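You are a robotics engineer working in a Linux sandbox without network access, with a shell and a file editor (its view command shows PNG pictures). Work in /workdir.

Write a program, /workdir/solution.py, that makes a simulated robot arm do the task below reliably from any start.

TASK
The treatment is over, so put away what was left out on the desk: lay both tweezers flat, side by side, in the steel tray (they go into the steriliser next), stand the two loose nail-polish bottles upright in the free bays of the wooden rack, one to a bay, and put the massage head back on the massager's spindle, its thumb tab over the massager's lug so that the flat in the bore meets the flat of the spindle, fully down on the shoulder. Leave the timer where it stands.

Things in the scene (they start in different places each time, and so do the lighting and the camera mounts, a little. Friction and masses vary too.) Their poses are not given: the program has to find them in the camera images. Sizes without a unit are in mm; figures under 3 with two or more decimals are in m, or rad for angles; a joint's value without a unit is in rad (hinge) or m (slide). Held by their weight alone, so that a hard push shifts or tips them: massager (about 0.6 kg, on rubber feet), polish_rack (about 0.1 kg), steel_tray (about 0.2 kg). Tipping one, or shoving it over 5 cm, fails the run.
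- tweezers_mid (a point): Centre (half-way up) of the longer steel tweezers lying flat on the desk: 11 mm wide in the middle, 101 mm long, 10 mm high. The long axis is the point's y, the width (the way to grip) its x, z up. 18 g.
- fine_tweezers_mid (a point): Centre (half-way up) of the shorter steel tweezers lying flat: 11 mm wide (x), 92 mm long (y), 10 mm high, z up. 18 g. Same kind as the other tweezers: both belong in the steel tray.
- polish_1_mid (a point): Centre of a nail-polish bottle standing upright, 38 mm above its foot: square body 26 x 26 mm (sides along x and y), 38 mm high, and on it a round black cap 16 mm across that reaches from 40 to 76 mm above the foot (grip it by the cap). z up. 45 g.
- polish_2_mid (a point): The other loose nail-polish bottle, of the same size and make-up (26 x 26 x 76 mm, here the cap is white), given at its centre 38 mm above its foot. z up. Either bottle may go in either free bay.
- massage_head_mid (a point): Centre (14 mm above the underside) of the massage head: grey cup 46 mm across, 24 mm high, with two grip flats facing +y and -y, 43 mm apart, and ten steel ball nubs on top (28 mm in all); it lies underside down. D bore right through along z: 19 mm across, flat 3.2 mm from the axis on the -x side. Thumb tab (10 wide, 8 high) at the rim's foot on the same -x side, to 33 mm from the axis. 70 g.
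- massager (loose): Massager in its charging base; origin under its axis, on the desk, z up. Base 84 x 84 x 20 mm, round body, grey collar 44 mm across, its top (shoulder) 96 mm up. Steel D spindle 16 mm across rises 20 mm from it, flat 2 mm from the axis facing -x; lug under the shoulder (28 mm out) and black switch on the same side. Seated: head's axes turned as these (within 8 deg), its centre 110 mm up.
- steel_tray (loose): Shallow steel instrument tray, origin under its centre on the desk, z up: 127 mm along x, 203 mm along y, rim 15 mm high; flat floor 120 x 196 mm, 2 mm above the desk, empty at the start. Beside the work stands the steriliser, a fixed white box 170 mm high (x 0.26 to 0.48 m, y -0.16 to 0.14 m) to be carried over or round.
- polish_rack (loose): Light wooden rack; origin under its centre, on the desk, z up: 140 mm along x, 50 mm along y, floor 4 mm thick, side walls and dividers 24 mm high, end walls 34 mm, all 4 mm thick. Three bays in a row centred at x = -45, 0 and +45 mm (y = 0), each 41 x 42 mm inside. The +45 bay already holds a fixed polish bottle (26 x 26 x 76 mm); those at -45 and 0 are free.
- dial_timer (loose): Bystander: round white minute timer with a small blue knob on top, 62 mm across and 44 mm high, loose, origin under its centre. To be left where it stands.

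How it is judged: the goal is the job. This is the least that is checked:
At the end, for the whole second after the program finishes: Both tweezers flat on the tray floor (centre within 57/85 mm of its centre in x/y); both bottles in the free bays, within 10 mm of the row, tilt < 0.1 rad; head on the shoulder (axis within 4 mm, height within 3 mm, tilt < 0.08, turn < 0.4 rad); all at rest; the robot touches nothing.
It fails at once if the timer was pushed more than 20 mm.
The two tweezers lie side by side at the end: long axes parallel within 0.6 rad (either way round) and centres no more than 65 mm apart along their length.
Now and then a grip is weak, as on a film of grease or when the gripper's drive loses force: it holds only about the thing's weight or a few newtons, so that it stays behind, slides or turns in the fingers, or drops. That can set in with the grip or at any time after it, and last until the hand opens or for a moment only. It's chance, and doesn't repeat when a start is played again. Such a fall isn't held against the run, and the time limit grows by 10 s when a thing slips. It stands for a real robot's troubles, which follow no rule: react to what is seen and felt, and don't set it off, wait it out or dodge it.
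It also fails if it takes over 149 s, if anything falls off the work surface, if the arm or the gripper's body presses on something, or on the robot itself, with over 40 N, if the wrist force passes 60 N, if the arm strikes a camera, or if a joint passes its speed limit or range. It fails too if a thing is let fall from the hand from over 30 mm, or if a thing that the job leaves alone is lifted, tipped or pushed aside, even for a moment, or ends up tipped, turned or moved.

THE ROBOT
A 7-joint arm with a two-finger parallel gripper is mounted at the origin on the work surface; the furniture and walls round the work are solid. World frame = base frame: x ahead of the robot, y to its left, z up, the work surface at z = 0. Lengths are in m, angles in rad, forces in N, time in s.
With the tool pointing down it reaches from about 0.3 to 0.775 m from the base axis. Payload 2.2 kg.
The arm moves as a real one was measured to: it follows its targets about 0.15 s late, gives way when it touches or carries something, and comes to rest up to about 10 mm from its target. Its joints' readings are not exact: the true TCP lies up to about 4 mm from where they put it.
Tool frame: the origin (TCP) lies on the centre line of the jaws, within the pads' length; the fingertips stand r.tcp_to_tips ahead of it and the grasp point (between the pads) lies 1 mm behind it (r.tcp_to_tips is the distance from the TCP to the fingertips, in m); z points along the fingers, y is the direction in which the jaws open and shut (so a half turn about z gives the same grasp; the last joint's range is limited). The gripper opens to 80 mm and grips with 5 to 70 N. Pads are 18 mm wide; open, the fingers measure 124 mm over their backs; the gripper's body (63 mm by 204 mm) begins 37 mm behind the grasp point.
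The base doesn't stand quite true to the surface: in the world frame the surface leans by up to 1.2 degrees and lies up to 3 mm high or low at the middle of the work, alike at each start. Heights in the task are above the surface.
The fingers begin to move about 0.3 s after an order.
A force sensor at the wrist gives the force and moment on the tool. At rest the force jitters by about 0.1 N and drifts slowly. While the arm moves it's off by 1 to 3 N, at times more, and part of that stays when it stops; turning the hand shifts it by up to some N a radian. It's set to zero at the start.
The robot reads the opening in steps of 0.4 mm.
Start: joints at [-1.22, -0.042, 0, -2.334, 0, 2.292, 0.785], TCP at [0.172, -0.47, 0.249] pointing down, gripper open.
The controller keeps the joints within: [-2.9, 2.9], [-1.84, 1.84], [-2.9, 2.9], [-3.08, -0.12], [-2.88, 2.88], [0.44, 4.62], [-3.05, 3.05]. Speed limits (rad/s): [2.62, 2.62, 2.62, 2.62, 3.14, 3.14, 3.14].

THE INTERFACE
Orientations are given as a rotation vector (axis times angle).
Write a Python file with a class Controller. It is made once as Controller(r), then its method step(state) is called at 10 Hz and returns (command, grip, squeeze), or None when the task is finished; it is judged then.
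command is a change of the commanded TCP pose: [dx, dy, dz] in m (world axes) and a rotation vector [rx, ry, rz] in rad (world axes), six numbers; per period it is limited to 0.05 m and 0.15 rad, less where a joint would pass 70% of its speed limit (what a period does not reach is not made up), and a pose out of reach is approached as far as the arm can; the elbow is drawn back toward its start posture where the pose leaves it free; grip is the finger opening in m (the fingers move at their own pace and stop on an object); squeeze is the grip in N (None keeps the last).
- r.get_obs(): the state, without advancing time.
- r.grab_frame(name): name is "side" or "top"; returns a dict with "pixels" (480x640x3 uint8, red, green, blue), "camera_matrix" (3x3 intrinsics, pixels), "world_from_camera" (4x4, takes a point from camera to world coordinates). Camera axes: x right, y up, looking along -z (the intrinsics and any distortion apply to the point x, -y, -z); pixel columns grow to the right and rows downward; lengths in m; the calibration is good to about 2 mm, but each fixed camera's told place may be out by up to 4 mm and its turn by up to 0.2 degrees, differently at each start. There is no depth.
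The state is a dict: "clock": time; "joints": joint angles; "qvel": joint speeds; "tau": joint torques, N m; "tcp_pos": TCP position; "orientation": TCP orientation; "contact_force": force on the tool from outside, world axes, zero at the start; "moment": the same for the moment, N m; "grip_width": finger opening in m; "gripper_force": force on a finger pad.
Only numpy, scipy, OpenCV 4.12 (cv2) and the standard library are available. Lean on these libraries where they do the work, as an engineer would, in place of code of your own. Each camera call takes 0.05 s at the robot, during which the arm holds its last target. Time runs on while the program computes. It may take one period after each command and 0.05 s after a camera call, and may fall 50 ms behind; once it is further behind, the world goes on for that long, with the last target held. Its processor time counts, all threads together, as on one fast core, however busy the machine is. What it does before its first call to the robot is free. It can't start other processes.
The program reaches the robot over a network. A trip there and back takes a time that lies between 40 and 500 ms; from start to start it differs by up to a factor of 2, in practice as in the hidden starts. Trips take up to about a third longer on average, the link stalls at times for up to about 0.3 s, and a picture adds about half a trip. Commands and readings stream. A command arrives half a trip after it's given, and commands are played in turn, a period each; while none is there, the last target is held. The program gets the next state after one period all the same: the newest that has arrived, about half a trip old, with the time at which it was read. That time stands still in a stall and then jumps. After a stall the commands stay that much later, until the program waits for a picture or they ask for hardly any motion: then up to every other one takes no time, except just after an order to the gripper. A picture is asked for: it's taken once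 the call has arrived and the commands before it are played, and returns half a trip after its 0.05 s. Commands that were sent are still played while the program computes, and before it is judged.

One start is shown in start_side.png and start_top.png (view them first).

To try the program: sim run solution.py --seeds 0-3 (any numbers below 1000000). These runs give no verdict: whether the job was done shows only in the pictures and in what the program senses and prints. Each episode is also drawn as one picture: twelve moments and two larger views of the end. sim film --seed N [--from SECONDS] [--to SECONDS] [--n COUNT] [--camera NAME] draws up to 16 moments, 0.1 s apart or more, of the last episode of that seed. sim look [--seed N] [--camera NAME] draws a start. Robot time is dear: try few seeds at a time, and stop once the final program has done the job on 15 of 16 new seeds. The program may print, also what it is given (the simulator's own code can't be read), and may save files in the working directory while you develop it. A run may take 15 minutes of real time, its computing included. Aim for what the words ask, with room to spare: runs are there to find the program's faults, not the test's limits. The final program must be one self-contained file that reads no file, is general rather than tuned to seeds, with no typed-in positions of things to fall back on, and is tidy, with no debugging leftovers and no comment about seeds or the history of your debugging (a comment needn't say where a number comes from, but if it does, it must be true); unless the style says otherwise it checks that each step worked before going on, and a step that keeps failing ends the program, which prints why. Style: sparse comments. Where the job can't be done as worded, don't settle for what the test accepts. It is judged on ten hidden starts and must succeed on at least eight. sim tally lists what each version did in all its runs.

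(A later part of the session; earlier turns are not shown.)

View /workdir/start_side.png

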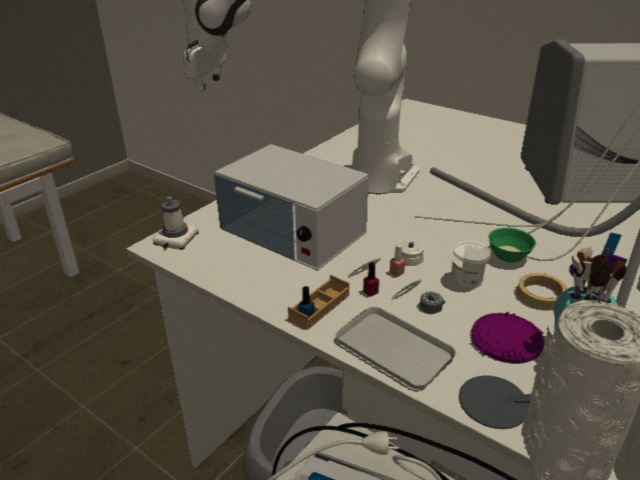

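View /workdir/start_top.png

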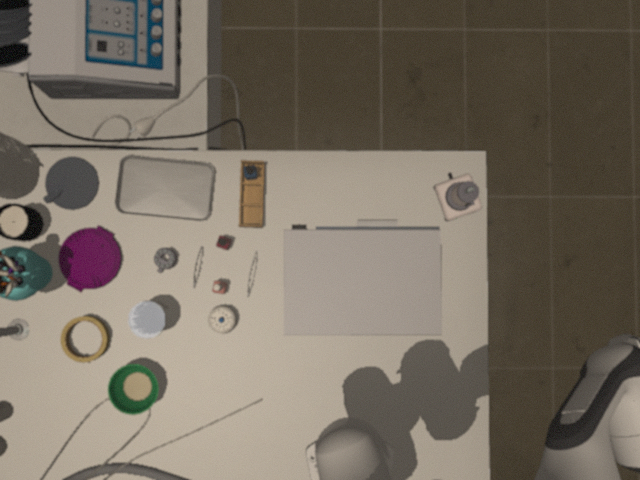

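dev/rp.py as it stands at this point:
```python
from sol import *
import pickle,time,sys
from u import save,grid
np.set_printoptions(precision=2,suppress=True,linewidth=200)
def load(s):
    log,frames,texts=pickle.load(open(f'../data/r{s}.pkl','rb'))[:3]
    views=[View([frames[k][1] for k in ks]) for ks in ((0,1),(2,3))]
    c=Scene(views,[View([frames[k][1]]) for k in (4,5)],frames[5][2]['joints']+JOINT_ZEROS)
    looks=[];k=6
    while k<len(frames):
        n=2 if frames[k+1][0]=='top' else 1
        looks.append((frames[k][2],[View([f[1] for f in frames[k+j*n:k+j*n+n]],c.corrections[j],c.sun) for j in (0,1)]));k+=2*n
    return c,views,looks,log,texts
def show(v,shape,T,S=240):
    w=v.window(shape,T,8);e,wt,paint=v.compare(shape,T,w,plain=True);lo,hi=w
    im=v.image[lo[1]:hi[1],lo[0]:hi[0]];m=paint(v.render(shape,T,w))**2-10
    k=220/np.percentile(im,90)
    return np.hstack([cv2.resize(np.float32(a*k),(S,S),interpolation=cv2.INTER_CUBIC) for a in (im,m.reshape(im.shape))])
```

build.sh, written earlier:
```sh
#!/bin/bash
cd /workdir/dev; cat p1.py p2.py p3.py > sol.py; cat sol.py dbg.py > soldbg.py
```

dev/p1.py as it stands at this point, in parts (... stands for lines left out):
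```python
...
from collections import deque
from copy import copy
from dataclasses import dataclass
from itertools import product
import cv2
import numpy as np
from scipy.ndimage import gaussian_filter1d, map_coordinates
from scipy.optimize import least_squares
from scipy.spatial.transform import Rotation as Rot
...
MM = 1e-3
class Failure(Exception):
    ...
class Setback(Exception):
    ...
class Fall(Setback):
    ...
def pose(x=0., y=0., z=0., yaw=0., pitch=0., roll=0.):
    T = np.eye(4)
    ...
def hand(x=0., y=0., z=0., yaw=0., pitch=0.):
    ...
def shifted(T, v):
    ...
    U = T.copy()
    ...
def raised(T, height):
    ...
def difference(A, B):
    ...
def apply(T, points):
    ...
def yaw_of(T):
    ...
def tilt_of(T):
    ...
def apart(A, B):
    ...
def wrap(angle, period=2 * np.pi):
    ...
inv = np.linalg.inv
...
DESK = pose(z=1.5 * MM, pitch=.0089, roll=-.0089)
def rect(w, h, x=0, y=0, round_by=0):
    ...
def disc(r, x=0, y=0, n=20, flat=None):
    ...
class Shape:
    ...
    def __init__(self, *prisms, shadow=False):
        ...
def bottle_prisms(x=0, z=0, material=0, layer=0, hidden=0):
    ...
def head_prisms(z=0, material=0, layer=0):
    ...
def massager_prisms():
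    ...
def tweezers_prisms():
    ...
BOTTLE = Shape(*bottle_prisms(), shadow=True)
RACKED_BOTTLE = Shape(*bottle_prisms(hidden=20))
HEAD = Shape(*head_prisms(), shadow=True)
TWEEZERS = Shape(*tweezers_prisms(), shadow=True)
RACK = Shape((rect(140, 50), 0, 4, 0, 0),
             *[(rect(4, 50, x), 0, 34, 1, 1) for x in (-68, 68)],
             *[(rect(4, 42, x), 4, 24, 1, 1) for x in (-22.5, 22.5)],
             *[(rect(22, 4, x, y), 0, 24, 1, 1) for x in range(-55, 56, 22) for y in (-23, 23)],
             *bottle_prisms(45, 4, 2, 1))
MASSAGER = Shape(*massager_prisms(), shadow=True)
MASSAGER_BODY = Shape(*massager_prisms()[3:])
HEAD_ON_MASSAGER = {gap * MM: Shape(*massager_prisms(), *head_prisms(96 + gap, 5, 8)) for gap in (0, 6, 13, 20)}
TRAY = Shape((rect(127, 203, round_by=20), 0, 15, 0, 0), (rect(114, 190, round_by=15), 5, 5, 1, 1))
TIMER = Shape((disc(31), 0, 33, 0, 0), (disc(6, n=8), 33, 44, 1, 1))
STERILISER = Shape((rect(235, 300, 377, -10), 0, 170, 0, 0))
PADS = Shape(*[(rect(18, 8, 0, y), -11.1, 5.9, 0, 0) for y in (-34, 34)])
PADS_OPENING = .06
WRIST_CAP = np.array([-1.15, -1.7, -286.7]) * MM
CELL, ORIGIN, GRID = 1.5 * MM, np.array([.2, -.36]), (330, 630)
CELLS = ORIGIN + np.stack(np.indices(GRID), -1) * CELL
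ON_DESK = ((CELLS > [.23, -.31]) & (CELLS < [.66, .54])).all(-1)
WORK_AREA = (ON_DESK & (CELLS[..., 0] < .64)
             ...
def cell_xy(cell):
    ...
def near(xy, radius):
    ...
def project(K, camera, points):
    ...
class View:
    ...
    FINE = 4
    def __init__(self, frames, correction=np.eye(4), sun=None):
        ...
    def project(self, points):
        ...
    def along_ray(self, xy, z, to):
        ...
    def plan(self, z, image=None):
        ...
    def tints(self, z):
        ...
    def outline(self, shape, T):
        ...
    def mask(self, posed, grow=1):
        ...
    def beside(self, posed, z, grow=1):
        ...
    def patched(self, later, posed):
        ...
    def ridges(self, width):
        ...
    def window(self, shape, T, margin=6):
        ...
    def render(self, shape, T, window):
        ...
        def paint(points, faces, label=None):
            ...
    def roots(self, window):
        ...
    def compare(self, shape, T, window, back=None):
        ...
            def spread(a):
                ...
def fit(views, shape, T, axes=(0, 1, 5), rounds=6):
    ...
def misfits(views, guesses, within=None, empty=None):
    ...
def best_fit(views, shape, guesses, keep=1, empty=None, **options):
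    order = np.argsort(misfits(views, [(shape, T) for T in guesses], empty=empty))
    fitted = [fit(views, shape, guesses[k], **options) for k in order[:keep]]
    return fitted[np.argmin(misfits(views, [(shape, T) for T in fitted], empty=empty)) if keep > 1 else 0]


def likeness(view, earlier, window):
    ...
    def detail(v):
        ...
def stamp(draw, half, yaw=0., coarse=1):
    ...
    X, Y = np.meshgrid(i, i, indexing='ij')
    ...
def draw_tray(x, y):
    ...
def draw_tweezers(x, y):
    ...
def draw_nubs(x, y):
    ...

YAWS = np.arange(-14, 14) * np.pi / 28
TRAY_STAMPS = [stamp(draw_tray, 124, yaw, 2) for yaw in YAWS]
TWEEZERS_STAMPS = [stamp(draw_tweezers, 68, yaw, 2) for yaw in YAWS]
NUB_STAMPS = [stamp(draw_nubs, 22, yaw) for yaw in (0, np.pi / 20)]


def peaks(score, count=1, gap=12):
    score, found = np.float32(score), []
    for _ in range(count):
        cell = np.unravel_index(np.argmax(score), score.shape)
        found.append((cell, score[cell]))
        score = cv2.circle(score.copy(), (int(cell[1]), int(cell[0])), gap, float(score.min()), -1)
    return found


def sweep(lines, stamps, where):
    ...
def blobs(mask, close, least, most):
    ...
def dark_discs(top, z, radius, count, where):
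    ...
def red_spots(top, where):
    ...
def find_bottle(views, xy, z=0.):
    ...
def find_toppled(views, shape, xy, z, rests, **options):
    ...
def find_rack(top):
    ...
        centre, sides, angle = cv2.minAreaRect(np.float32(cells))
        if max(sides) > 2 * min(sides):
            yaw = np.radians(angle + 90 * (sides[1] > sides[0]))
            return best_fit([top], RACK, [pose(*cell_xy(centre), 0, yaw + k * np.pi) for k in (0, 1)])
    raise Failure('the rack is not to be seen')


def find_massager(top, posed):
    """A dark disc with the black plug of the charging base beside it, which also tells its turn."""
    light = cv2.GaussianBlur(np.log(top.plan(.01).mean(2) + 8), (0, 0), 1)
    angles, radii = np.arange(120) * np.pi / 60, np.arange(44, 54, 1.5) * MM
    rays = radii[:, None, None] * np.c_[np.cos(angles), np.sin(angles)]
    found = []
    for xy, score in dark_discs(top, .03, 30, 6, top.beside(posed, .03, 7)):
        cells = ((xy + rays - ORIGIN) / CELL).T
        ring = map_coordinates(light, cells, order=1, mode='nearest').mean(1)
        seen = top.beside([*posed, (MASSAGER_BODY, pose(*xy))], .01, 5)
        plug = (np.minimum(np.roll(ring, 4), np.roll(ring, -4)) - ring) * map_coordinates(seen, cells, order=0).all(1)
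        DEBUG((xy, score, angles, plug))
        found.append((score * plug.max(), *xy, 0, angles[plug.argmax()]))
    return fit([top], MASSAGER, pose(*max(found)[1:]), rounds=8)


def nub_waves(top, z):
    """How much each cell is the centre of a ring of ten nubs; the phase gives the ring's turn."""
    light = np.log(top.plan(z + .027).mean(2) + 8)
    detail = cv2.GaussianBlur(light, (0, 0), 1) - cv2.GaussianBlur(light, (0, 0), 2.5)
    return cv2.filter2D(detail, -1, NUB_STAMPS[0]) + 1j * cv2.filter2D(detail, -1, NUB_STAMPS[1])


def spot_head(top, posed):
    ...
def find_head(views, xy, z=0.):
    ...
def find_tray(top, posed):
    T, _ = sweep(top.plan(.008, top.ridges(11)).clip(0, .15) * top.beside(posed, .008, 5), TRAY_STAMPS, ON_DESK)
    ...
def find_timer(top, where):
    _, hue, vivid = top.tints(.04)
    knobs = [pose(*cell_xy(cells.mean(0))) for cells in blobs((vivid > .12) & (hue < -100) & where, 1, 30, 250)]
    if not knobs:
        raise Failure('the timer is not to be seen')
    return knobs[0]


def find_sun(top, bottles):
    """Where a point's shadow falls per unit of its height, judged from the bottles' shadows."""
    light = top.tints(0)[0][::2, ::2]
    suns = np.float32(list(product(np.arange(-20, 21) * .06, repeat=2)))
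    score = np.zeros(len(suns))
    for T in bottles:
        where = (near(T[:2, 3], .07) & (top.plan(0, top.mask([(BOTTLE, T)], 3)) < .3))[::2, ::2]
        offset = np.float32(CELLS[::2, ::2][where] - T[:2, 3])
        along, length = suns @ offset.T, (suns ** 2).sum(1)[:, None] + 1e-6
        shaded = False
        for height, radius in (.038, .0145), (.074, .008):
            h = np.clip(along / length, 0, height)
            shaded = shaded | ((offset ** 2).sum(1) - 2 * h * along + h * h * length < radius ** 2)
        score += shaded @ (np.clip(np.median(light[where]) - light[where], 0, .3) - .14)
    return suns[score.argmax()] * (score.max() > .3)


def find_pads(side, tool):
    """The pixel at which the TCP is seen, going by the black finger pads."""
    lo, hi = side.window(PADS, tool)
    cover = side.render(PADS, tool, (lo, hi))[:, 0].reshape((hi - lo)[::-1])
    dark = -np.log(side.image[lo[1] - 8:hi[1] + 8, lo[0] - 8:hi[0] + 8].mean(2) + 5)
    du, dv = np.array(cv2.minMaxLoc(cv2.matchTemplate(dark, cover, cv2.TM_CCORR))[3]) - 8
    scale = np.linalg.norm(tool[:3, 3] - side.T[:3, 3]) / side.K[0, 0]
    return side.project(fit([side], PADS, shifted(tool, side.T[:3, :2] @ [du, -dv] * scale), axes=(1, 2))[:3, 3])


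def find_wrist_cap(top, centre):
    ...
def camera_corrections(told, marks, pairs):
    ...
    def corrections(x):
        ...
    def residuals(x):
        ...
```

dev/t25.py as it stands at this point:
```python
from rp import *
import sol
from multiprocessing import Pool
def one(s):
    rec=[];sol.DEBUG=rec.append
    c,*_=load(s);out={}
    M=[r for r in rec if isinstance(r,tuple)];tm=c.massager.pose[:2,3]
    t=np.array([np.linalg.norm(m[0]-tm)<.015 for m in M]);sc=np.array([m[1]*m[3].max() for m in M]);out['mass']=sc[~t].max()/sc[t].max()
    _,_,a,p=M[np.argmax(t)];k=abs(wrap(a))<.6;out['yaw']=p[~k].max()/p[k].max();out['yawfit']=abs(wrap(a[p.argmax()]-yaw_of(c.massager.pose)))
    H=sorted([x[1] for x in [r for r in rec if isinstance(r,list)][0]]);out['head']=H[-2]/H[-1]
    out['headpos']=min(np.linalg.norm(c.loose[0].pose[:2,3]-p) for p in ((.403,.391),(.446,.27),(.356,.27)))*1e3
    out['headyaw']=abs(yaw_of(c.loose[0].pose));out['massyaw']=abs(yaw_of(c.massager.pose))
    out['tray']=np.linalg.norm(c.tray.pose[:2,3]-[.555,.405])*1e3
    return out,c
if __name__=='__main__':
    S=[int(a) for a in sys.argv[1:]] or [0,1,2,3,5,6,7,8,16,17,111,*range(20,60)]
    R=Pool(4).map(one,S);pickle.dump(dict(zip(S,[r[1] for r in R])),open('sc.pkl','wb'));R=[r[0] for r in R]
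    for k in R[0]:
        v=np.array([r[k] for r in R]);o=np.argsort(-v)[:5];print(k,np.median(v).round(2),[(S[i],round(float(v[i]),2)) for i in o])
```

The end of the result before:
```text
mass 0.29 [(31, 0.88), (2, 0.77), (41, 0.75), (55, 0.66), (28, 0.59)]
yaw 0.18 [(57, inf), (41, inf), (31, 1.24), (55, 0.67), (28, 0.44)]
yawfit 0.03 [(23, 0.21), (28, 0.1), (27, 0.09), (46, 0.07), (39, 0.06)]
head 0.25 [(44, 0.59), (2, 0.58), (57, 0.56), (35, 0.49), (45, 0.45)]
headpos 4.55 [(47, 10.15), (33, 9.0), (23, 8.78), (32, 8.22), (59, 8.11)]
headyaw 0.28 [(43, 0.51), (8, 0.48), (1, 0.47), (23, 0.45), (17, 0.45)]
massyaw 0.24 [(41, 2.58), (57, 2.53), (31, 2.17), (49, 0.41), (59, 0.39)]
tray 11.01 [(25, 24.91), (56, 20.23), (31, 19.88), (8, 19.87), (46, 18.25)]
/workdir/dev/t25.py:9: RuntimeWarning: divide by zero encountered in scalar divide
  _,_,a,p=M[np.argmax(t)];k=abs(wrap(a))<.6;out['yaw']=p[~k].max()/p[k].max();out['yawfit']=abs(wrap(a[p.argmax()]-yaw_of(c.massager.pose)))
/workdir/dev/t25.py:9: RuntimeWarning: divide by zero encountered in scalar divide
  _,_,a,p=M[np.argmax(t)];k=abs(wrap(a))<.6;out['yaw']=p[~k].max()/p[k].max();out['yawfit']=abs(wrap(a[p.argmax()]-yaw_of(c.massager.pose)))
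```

```bash
cd /workdir/dev && python3 - <<'E'
s=open('p1.py').read()
old=s[s.index("def find_massager("):s.index("def nub_waves(")]
new='''def find_massager(top, posed):
    """A dark disc with the black plug of the charging base beside it, which also tells its turn."""
    light = np.log(top.plan(.01).mean(2) + 8)
    specks = cv2.GaussianBlur(light, (0, 0), 5) - cv2.GaussianBlur(light, (0, 0), 1.5)
    found = []
    for xy, score in dark_discs(top, .03, 30, 6, top.beside(posed, .03, 7)):
        ring = near(xy, .053) & ~near(xy, .043) & top.beside([*posed, (MASSAGER_BODY, pose(*xy))], .01, 5)
        plugs = peaks(specks * ring, 3, 10)
        guesses = [pose(*xy, 0, np.arctan2(*(cell_xy(cell) - xy)[::-1])) for cell, s in plugs if s >= plugs[0][1] / 2]
        found.append((score * plugs[0][1], guesses))
        DEBUG((xy, score, [(wrap(np.arctan2(*(cell_xy(cell) - xy)[::-1])), s) for cell, s in plugs]))
    _, guesses = max(found, key=lambda spot: spot[0])
    return best_fit([top], MASSAGER, guesses, keep=3, rounds=8)


'''
s=s.replace(old,new)
s=s.replace("np.argmin(misfits(views, [(shape, T) for T in fitted], empty=empty)) if keep > 1 else 0]","np.argmin(misfits(views, [(shape, T) for T in fitted], empty=empty)) if len(fitted) > 1 else 0]")
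open('p1.py','w').write(s)
s=open('t25.py').read()
old=s[s.index("    t=np.array([np.linalg.norm(m[0]"):s.index("    H=sorted")]
new='''    t=np.array([np.linalg.norm(m[0]-tm)<.015 for m in M]);sc=np.array([m[1]*m[2][0][1] for m in M]);out['mass']=sc[~t].max()/sc[t].max()
    xy,_,r=M[np.argmax(t)];out['yaw']=max([p for a,p in r if abs(a)>.7]+[0])/max([p for a,p in r if abs(a)<.7]+[1e-3])
    top=c.first_views[0];F=[fit([top],MASSAGER,pose(*xy,0,a),rounds=8) for a,p in r];m=misfits([top],[(MASSAGER,T) for T in F]);k=np.array([abs(a)<.7 for a,p in r])
    out['misfit']=m[k].min()/m[~k].min() if (~k).any() else 0
    if out['yaw']>.45: print(s,out)
'''
open('t25.py','w').write(s.replace(old,new))
E
./build.sh; OMP_NUM_THREADS=1 python3 t25.py
```

```text
31 {'mass': np.float32(0.420548), 'yaw': np.float32(0.7226661), 'misfit': np.float64(0.6407287347803412)}
42 {'mass': np.float32(0.1908193), 'yaw': np.float32(0.4619453), 'misfit': np.float64(0.7070832945467123)}
1 {'mass': np.float32(0.24956737), 'yaw': np.float32(0.57132673), 'misfit': np.float64(0.7010416540517828)}
3 {'mass': np.float32(0.29464102), 'yaw': np.float32(0.48030388), 'misfit': np.float64(0.777078209580757)}
25 {'mass': np.float32(0.29016417), 'yaw': np.float32(0.50199056), 'misfit': np.float64(0.7518723604103924)}
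28 {'mass': np.float32(0.53583103), 'yaw': np.float32(0.5248778), 'misfit': np.float64(0.538689330005432)}
49 {'mass': np.float32(0.14881104), 'yaw': np.float32(0.5163174), 'misfit': np.float64(0.7117868361010553)}
24 {'mass': np.float32(0.24414587), 'yaw': np.float32(0.5512711), 'misfit': np.float64(0.6218645573039081)}
36 {'mass': np.float32(0.35254702), 'yaw': np.float32(0.45696303), 'misfit': np.float64(0.7670324378851697)}
mass 0.35 [(2, 0.87), (23, 0.84), (52, 0.78), (0, 0.7), (50, 0.65)]
yaw 0.37 [(31, 0.72), (1, 0.57), (24, 0.55), (28, 0.52), (49, 0.52)]
misfit 0.59 [(2, 0.89), (37, 0.84), (3, 0.78), (50, 0.78), (56, 0.77)]
head 0.25 [(44, 0.59), (2, 0.58), (35, 0.49), (45, 0.45), (38, 0.43)]
headpos 4.54 [(47, 10.16), (33, 9.0), (23, 8.34), (32, 8.23), (59, 8.11)]
headyaw 0.28 [(43, 0.51), (8, 0.48), (1, 0.46), (23, 0.45), (17, 0.45)]
massyaw 0.24 [(49, 0.41), (59, 0.39), (20, 0.39), (111, 0.38), (52, 0.37)]
tray 11.0 [(25, 24.97), (56, 20.24), (8, 19.88), (31, 19.65), (46, 18.26)]
```

```bash
cd /workdir/dev && sed -i "s/    if out\['yaw'\]>.45: print(s,out)/    if out['mass']>.55: print(s,tm,M[np.argmax(t)][1],M[np.argmax(sc*~t)])/" t25.py && OMP_NUM_THREADS=1 python3 t25.py | head -12
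cat > t26.py <<'E'
from rp import *
from multiprocessing import Pool
D=pickle.load(open('sc.pkl','rb'))
def smap(lines,stamps,where):
    lines=cv2.resize(np.float32(lines),None,fx=.5,fy=.5,interpolation=cv2.INTER_AREA)
    return (np.array([cv2.filter2D(lines,-1,s) for s in stamps])*where[::2,::2]).max(0)
def one(s):
    c=D[s];V=top,side=c.first_views
    known=[(SHAPES[o.kind],o.pose) for o in [c.fixtures[0],c.rack,c.massager,c.fixtures[5],c.tray,*c.loose[:3]]]
    T=[near([.39,y],.02)[::2,::2] for y in (.21,.33)];far=~(near([.39,.21],.045)|near([.39,.33],.045))[::2,::2]
    free=[v.plan(.005,v.mask(known,5))<.5 for v in V]
    R={w:[v.plan(.005,v.ridges(w))*f for v,f in zip(V,free)] for w in (3,5,7,9,13)}
    L=[np.log(v.plan(0).mean(2)+8) for v in V];d=L[0]-L[1];d=d-(cv2.medianBlur(np.uint8((d*100+128).clip(0,255)),31)/100-1.28)
    f0=np.all([v.plan(0,v.mask(known,5))<.5 for v in V],0)
    var={'old':.65*R[9][0].clip(0,.15)+.35*R[9][1].clip(0,.15),'diff':abs(d).clip(0,.15)*f0}
    for w in R:
        for cl in (.05,.1):
            var[f'w{w}c{cl}']=R[w][0].clip(0,cl)+R[w][1].clip(0,cl)
        var[f'side{w}']=R[w][1].clip(0,.1)
        var[f'top{w}']=R[w][0].clip(0,.1)
    out={}
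    M={k:smap(l,TWEEZERS_STAMPS,WORK_AREA) for k,l in var.items()}
    for a,b in (('w3c0.05','w13c0.1'),('w5c0.05','w13c0.1'),('w5c0.1','diff'),('w3c0.05','diff'),('side5','top13'),('side3','top13')): M[a+'*'+b]=np.sqrt(M[a].clip(0)*M[b].clip(0))
    for k,m in M.items(): out[k]=(m[far].max()/min(m[t].max() for t in T),m[far].max(),min(m[t].max() for t in T))
    return out
if __name__=='__main__':
    R=Pool(4).map(one,list(D))
    for k in R[0]:
        a=np.array([r[k] for r in R]);v=a[:,0];o=np.argsort(-v)[:5];print(f'{k:18} {np.median(v):.2f} false {a[:,1].max():.3f} true {a[:,2].min():.3f}',[(list(D)[i],round(float(v[i]),2)) for i in o])
E
OMP_NUM_THREADS=1 python3 t26.py
```

```text
0 [ 0.54 -0.23] 0.82712084 (array([ 0.54, -0.25]), np.float32(0.5780144), [(np.float64(0.5155490074589801), np.float32(0.6239753)), (np.float64(-1.4570043196511884), np.float32(0.1656723)), (np.float64(-2.6779450445889883), np.float32(0.08987045))])
2 [ 0.53 -0.23] 0.71021324 (array([ 0.53, -0.25]), np.float32(0.6192622), [(np.float64(-0.032246882435253976), np.float32(0.65753365)), (np.float64(-2.786887001578853), np.float32(0.17364788)), (np.float64(-3.111298893671018), np.float32(0.13205051))])
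38 [0.56 0.2 ] 0.8225645 (array([0.56, 0.18]), np.float32(0.58202314), [(np.float64(0.34877100358390667), np.float32(0.48518372)), (np.float64(-0.5404195002705845), np.float32(0.1930275)), (np.float64(-2.6779450445889847), np.float32(0.1865964))])
40 [0.55 0.21] 0.8328561 (array([0.55, 0.19]), np.float32(0.5026341), [(np.float64(0.25877089196369907), np.float32(0.55654335)), (np.float64(1.6052654277944054), np.float32(0.1553793)), (np.float64(-0.5880026035475687), np.float32(0.13364935))])
23 [ 0.55 -0.24] 0.63865024 (array([ 0.55, -0.25]), np.float32(0.5352801), [(np.float64(0.0934767811585897), np.float32(0.57033396)), (np.float64(-2.9865959116658525), np.float32(0.15678883)), (np.float64(2.462178848181945), np.float32(0.12625647))])
8 [0.56 0.2 ] 0.7705656 (array([0.55, 0.19]), np.float32(0.4544213), [(np.float64(0.2587708919636973), np.float32(0.617435)), (np.float64(-2.7868870015788527), np.float32(0.18174267)), (np.float64(1.5707963267948966), np.float32(0.16811752))])
50 [ 0.53 -0.24] 0.7331758 (array([ 0.53, -0.26]), np.float32(0.47778827), [(np.float64(0.3487710035839058), np.float32(0.5827627)), (np.float64(-2.060753653048625), np.float32(0.16286945)), (np.float64(2.498091544796509), np.float32(0.15016317))])
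52 [ 0.53 -0.23] 0.7109679 (array([ 0.53, -0.25]), np.float32(0.5515614), [(np.float64(0.0), np.float32(0.5427213)), (np.float64(1.3258176636680314), np.float32(0.20379353)), (np.float64(1.6738779353175985), np.float32(0.17654371))])
58 [0.56 0.2 ] 0.8481297 (array([0.56, 0.22]), np.float32(0.5411086), [(np.float64(-0.6435011087932834), np.float32(0.4510517)), (np.float64(-1.9255019788058374), np.float32(0.15196657)), (np.float64(-1.4337301524847088), np.float32(0.14537239))])
mass 0.35 [(2, 0.87), (23, 0.84), (52, 0.78), (0, 0.7), (50, 0.65)]
yaw 0.37 [(31, 0.72), (1, 0.57), (24, 0.55), (28, 0.52), (49, 0.52)]
misfit 0.59 [(2, 0.89), (37, 0.84), (3, 0.78), (50, 0.78), (56, 0.77)]
old                0.51 false 0.062 true 0.036 [(52, 1.39), (23, 1.35), (111, 1.19), (20, 1.11), (34, 0.73)]
diff               0.65 false 0.062 true 0.026 [(34, 1.61), (23, 1.38), (52, 1.33), (2, 1.18), (20, 1.09)]
w3c0.05            0.41 false 0.020 true 0.015 [(20, 0.95), (45, 0.79), (34, 0.69), (17, 0.67), (52, 0.63)]
w3c0.1             0.43 false 0.032 true 0.016 [(20, 1.47), (45, 0.84), (52, 0.74), (34, 0.7), (17, 0.7)]
side3              0.48 false 0.027 true 0.007 [(20, 1.66), (34, 1.54), (32, 0.89), (111, 0.84), (17, 0.83)]
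top3               0.48 false 0.012 true 0.006 [(52, 1.46), (23, 1.26), (20, 1.17), (45, 0.77), (25, 0.73)]
w5c0.05            0.49 false 0.032 true 0.024 [(23, 0.98), (111, 0.9), (34, 0.89), (32, 0.84), (52, 0.82)]
w5c0.1             0.49 false 0.059 true 0.040 [(20, 1.03), (23, 1.02), (34, 1.01), (17, 0.8), (111, 0.8)]
side5              0.54 false 0.048 true 0.015 [(34, 1.81), (32, 1.03), (111, 1.02), (17, 1.01), (2, 0.97)]
top5               0.46 false 0.026 true 0.017 [(23, 1.01), (20, 0.99), (111, 0.7), (25, 0.67), (52, 0.66)]
w7c0.05            0.53 false 0.037 true 0.023 [(52, 1.28), (23, 1.18), (111, 1.11), (34, 1.01), (20, 0.95)]
w7c0.1             0.53 false 0.074 true 0.044 [(23, 1.5), (52, 1.17), (34, 1.13), (111, 1.03), (20, 0.98)]
side7              0.56 false 0.053 true 0.016 [(34, 1.76), (52, 1.35), (23, 1.22), (32, 1.03), (17, 0.99)]
top7               0.51 false 0.039 true 0.020 [(23, 1.94), (52, 1.18), (20, 0.99), (111, 0.93), (25, 0.7)]
w9c0.05            0.56 false 0.042 true 0.023 [(52, 1.45), (111, 1.18), (23, 1.15), (20, 0.96), (56, 0.94)]
w9c0.1             0.53 false 0.081 true 0.051 [(52, 1.36), (23, 1.19), (111, 1.04), (20, 0.89), (32, 0.76)]
side9              0.62 false 0.047 true 0.016 [(34, 1.46), (52, 1.41), (23, 1.19), (56, 1.02), (20, 1.0)]
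top9               0.47 false 0.044 true 0.029 [(52, 1.47), (23, 1.16), (20, 0.94), (111, 0.88), (25, 0.75)]
w13c0.05           0.59 false 0.040 true 0.019 [(23, 1.84), (52, 1.56), (56, 1.24), (111, 1.23), (20, 1.23)]
w13c0.1            0.52 false 0.092 true 0.044 [(23, 1.76), (52, 1.5), (111, 1.19), (20, 1.04), (56, 0.88)]
side13             0.71 false 0.051 true 0.018 [(52, 1.75), (23, 1.46), (56, 1.44), (34, 1.38), (20, 1.19)]
top13              0.43 false 0.049 true 0.023 [(23, 2.03), (52, 1.91), (25, 1.11), (20, 1.01), (111, 0.94)]
w3c0.05*w13c0.1    0.45 false 0.035 true 0.026 [(23, 0.98), (20, 0.75), (34, 0.73), (32, 0.71), (17, 0.68)]
w5c0.05*w13c0.1    0.51 false 0.049 true 0.031 [(23, 1.43), (52, 1.2), (111, 1.03), (34, 0.82), (32, 0.8)]
w5c0.1*diff        0.57 false 0.050 true 0.027 [(34, 1.34), (23, 1.25), (20, 1.11), (2, 1.0), (31, 0.84)]
w3c0.05*diff       0.50 false 0.027 true 0.013 [(34, 1.43), (20, 1.13), (2, 0.96), (23, 0.68), (17, 0.66)]
side5*top13        0.49 false 0.035 true 0.021 [(23, 1.26), (34, 1.03), (52, 1.01), (20, 0.93), (111, 0.92)]
side3*top13        0.43 false 0.023 true 0.018 [(20, 1.06), (23, 0.93), (34, 0.77), (2, 0.69), (52, 0.63)]
```

```bash
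cd /workdir/dev && sed -i 's/peaks(score \* (ON_DESK \& where), count)\]/peaks(score * (ON_DESK \& where), count, int(radius * MM \/ CELL))]/; s/def peaks(score, count=1, gap=12)/def peaks(score, count=1, gap=1)/' p1.py && python3 - <<'E'
s=open('p1.py').read()
old=s[s.index("def find_sun("):s.index("def find_pads(")]
new='''def find_sun(top, bottles):
    """Where a point's shadow falls per unit of its height, judged from the bottles' shadows."""
    light = top.tints(0)[0][::2, ::2]
    samples = []
    for T in bottles:
        where = (near(T[:2, 3], .13) & (top.plan(0, top.mask([(BOTTLE, T)], 3)) < .3))[::2, ::2]
        samples.append((np.float32(CELLS[::2, ::2][where] - T[:2, 3]), light[where]))

    def score(sun):
        total = 0
        for offset, seen in samples:
            reach = np.inf
            for height, radius in (.038, .0145), (.074, .008):
                h = np.clip(offset @ sun / (sun @ sun + 1e-6), 0, height)
                reach = np.minimum(reach, np.hypot(*(offset - h[:, None] * sun).T) - radius)
            shade, round_it = reach < 0, (reach > .002) & (reach < .012)
            if shade.any():
                total += (np.clip(np.median(seen[round_it]) - seen[shade], 0, .3) - .1).sum()
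        return total
    return None


'''
E
cat > t27.py <<'E'
from rp import *
D=pickle.load(open('sc.pkl','rb'));ims=[]
for s in (20,23,52,111,34,45,17,32,56,25):
    c=D[s];top,side=c.first_views;print(s,c.sun)
    known=[(SHAPES[o.kind],o.pose) for o in [c.fixtures[0],c.rack,c.massager,c.fixtures[5],c.tray,*c.loose[:3]]]
    cr=lambda a:np.float32(a[40:290,260:600][::-1,::-1])
    row=[cr(top.plan(0).mean(2)*1.2)]
    for v in (top,side):
        row+=[cr(v.plan(.005,v.ridges(3))*(v.plan(.005,v.mask(known,5))<.5)*4000)]
    ims.append(np.dstack([np.hstack(row)]*3))
save('b',grid(ims,2))
E
python3 t27.py
```

View /workdir/pics/b.png

```text
20 [-0.  0.]
23 [-0.3 -1.2]
52 [-0. -0.]
111 [1.14 0.  ]
34 [-0.  0.]
45 [-0.72 -0.6 ]
17 [-0.12 -0.06]
32 [-0. -0.]
56 [-0.48  0.3 ]
25 [-1.08 -0.12]
```

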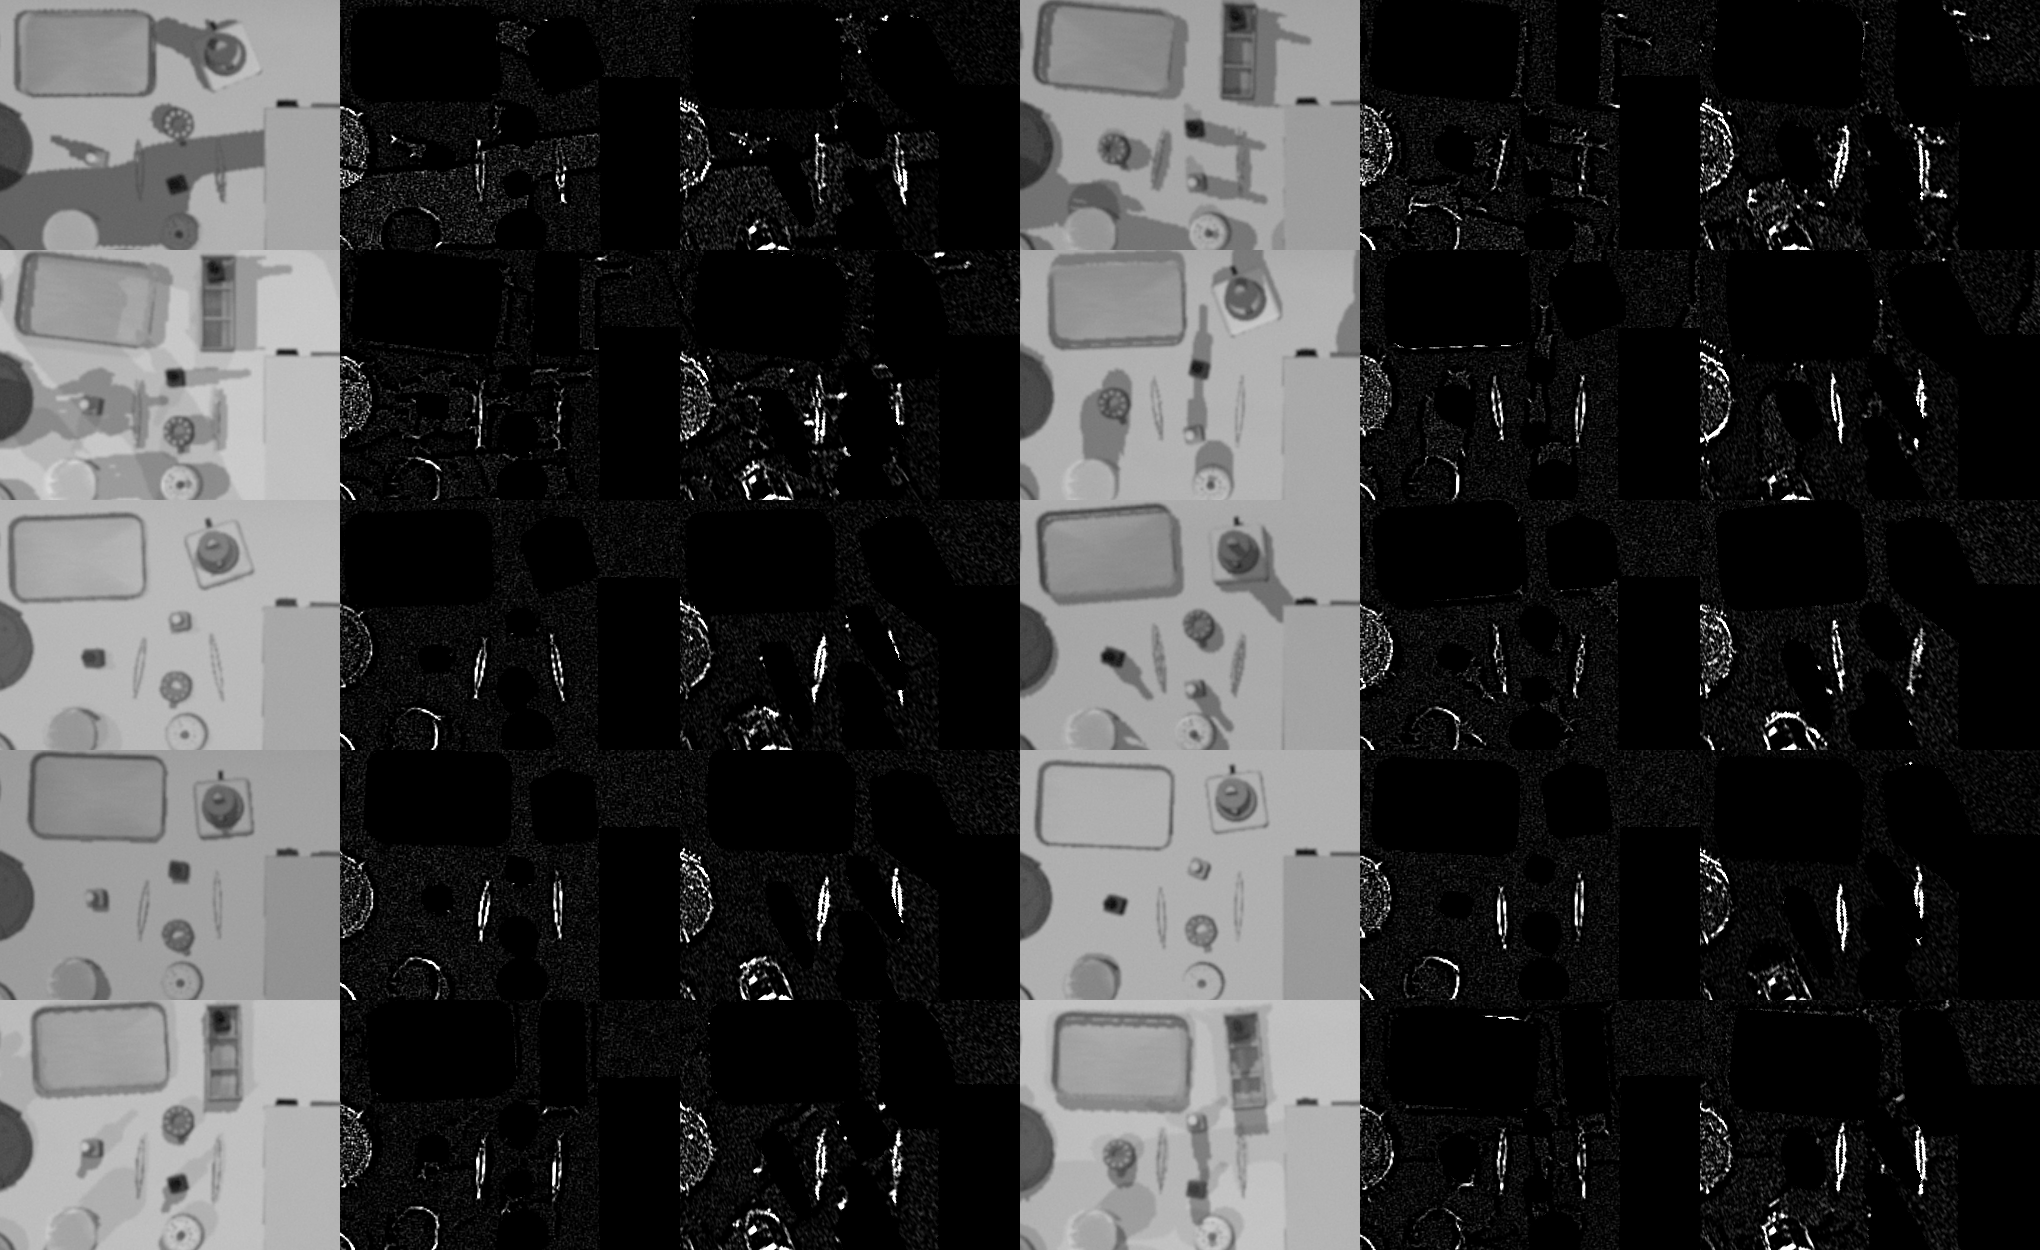

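```bash
cd /workdir/dev && ./build.sh && python3 - <<'E'
s=open('t26.py').read()
old=s[s.index("    free=["):s.index("    for k,m in M.items()")]
new='''    free=[v.beside(known,.005,5) for v in V]
    def rid(v,w,off,sg):
        light=cv2.GaussianBlur(np.log(v.image.mean(2)+off),(0,0),sg)*(150+off)/158
        return cv2.morphologyEx(light,cv2.MORPH_BLACKHAT,cv2.getStructuringElement(cv2.MORPH_ELLIPSE,(w,w)))
    var={}
    for w,off,sg in ((3,8,.5),(3,8,.3),(3,8,.7),(3,60,.5),(5,8,.5),(9,8,.5),(13,8,.5)):
        R=[v.plan(.005,rid(v,w,off,sg))*f for v,f in zip(V,free)]
        for cl in ((.02,.03,.05) if w==3 else (.1,)):
            var[f'w{w}o{off}s{sg}c{cl}']=R[0].clip(0,cl)+R[1].clip(0,cl)
    out={}
    M={k:smap(l,TWEEZERS_STAMPS,WORK_AREA) for k,l in var.items()}
    for a,b in (('w3o8s0.5c0.03','w9o8s0.5c0.1'),('w3o8s0.5c0.03','w5o8s0.5c0.1')): M[a+'*'+b]=np.sqrt(M[a].clip(0)*M[b].clip(0))
    m=M['w3o8s0.5c0.03']
    if m[far].max()/min(m[t].max() for t in T)>.5: print(s,cell_xy(2*np.array(np.unravel_index((m*far).argmax(),m.shape))),m[far].max(),[m[t].max() for t in T])
'''
open('t26.py','w').write(s.replace(old,new))
E
OMP_NUM_THREADS=1 python3 t26.py
```

```text
17 [0.44 0.22] 0.012723654 [np.float32(0.019549645), np.float32(0.02655491)]
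111 [0.44 0.21] 0.01028562 [np.float32(0.017149303), np.float32(0.023733832)]
20 [0.34 0.2 ] 0.008259026 [np.float32(0.018172838), np.float32(0.011475054)]
37 [ 0.6  -0.31] 0.012569485 [np.float32(0.021036437), np.float32(0.026539747)]
40 [0.44 0.33] 0.010912127 [np.float32(0.020560509), np.float32(0.027033359)]
53 [ 0.41 -0.31] 0.0129025 [np.float32(0.024882257), np.float32(0.024565546)]
23 [ 0.6  -0.31] 0.013646936 [np.float32(0.013201646), np.float32(0.02081613)]
24 [ 0.6  -0.31] 0.014323246 [np.float32(0.019119846), np.float32(0.025741901)]
25 [ 0.59 -0.31] 0.013563468 [np.float32(0.020636532), np.float32(0.024144977)]
28 [ 0.6  -0.31] 0.011830129 [np.float32(0.01908126), np.float32(0.02719533)]
45 [ 0.41 -0.31] 0.01237562 [np.float32(0.012995056), np.float32(0.017285759)]
8 [ 0.6  -0.31] 0.009076878 [np.float32(0.017441133), np.float32(0.025964465)]
29 [ 0.6  -0.31] 0.011908621 [np.float32(0.022829635), np.float32(0.027765334)]
30 [ 0.6  -0.31] 0.0124480305 [np.float32(0.022250466), np.float32(0.021893965)]
31 [ 0.6  -0.31] 0.011287847 [np.float32(0.019824456), np.float32(0.027887333)]
32 [0.44 0.21] 0.012899024 [np.float32(0.020591136), np.float32(0.024379713)]
50 [ 0.6  -0.31] 0.013561089 [np.float32(0.018819263), np.float32(0.021841295)]
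52 [ 0.6  -0.31] 0.012685591 [np.float32(0.013099361), np.float32(0.011709361)]
2 [0.44 0.22] 0.012324554 [np.float32(0.023081228), np.float32(0.02312313)]
3 [ 0.6  -0.31] 0.011146818 [np.float32(0.021310177), np.float32(0.02591541)]
34 [0.34 0.34] 0.008831663 [np.float32(0.010509109), np.float32(0.026190145)]
36 [ 0.6  -0.31] 0.0139757935 [np.float32(0.026508925), np.float32(0.026691727)]
41 [ 0.6  -0.31] 0.013076165 [np.float32(0.023506077), np.float32(0.026755825)]
44 [ 0.6  -0.31] 0.011074918 [np.float32(0.021976313), np.float32(0.025393495)]
58 [ 0.4  -0.31] 0.011165901 [np.float32(0.01824844), np.float32(0.02526862)]
59 [ 0.6  -0.31] 0.012045319 [np.float32(0.02025603), np.float32(0.026715795)]
w3o8s0.5c0.02      0.64 false 0.012 true 0.007 [(52, 1.47), (23, 1.21), (45, 1.2), (34, 1.11), (24, 0.95)]
w3o8s0.5c0.03      0.50 false 0.014 true 0.011 [(52, 1.08), (23, 1.03), (45, 0.95), (34, 0.84), (24, 0.75)]
w3o8s0.5c0.05      0.43 false 0.020 true 0.015 [(20, 0.95), (45, 0.86), (23, 0.8), (34, 0.79), (52, 0.78)]
w3o8s0.3c0.02      1.00 false 0.017 true 0.004 [(34, 2.72), (52, 2.69), (45, 2.35), (20, 2.21), (23, 1.81)]
w3o8s0.3c0.03      0.76 false 0.021 true 0.006 [(20, 2.1), (52, 1.96), (34, 1.68), (45, 1.66), (23, 1.52)]
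w3o8s0.3c0.05      0.53 false 0.024 true 0.012 [(52, 1.25), (23, 1.2), (45, 1.19), (34, 1.11), (20, 1.08)]
w3o8s0.7c0.02      0.43 false 0.009 true 0.008 [(34, 0.77), (23, 0.76), (52, 0.73), (32, 0.69), (17, 0.68)]
w3o8s0.7c0.03      0.42 false 0.013 true 0.010 [(20, 0.76), (34, 0.75), (52, 0.72), (23, 0.72), (32, 0.69)]
w3o8s0.7c0.05      0.44 false 0.018 true 0.013 [(20, 1.0), (52, 0.76), (34, 0.74), (32, 0.71), (45, 0.7)]
w3o60s0.5c0.02     0.52 false 0.010 true 0.007 [(52, 1.19), (23, 1.01), (45, 0.94), (34, 0.88), (24, 0.77)]
w3o60s0.5c0.03     0.43 false 0.013 true 0.010 [(52, 0.84), (20, 0.82), (34, 0.81), (23, 0.81), (45, 0.76)]
w3o60s0.5c0.05     0.41 false 0.020 true 0.012 [(20, 1.13), (45, 0.82), (34, 0.75), (52, 0.74), (17, 0.67)]
w5o8s0.5c0.1       0.51 false 0.059 true 0.040 [(20, 1.03), (34, 1.03), (23, 1.02), (17, 0.8), (111, 0.8)]
w9o8s0.5c0.1       0.53 false 0.081 true 0.051 [(52, 1.36), (23, 1.19), (111, 1.04), (20, 0.95), (34, 0.83)]
w13o8s0.5c0.1      0.58 false 0.092 true 0.044 [(23, 1.76), (52, 1.53), (111, 1.19), (20, 1.11), (56, 0.88)]
w3o8s0.5c0.03*w9o8s0.5c0.1 0.47 false 0.029 true 0.024 [(34, 0.83), (52, 0.74), (20, 0.73), (32, 0.73), (23, 0.72)]
w3o8s0.5c0.03*w5o8s0.5c0.1 0.45 false 0.027 true 0.020 [(34, 0.91), (20, 0.87), (23, 0.82), (17, 0.71), (52, 0.71)]
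```

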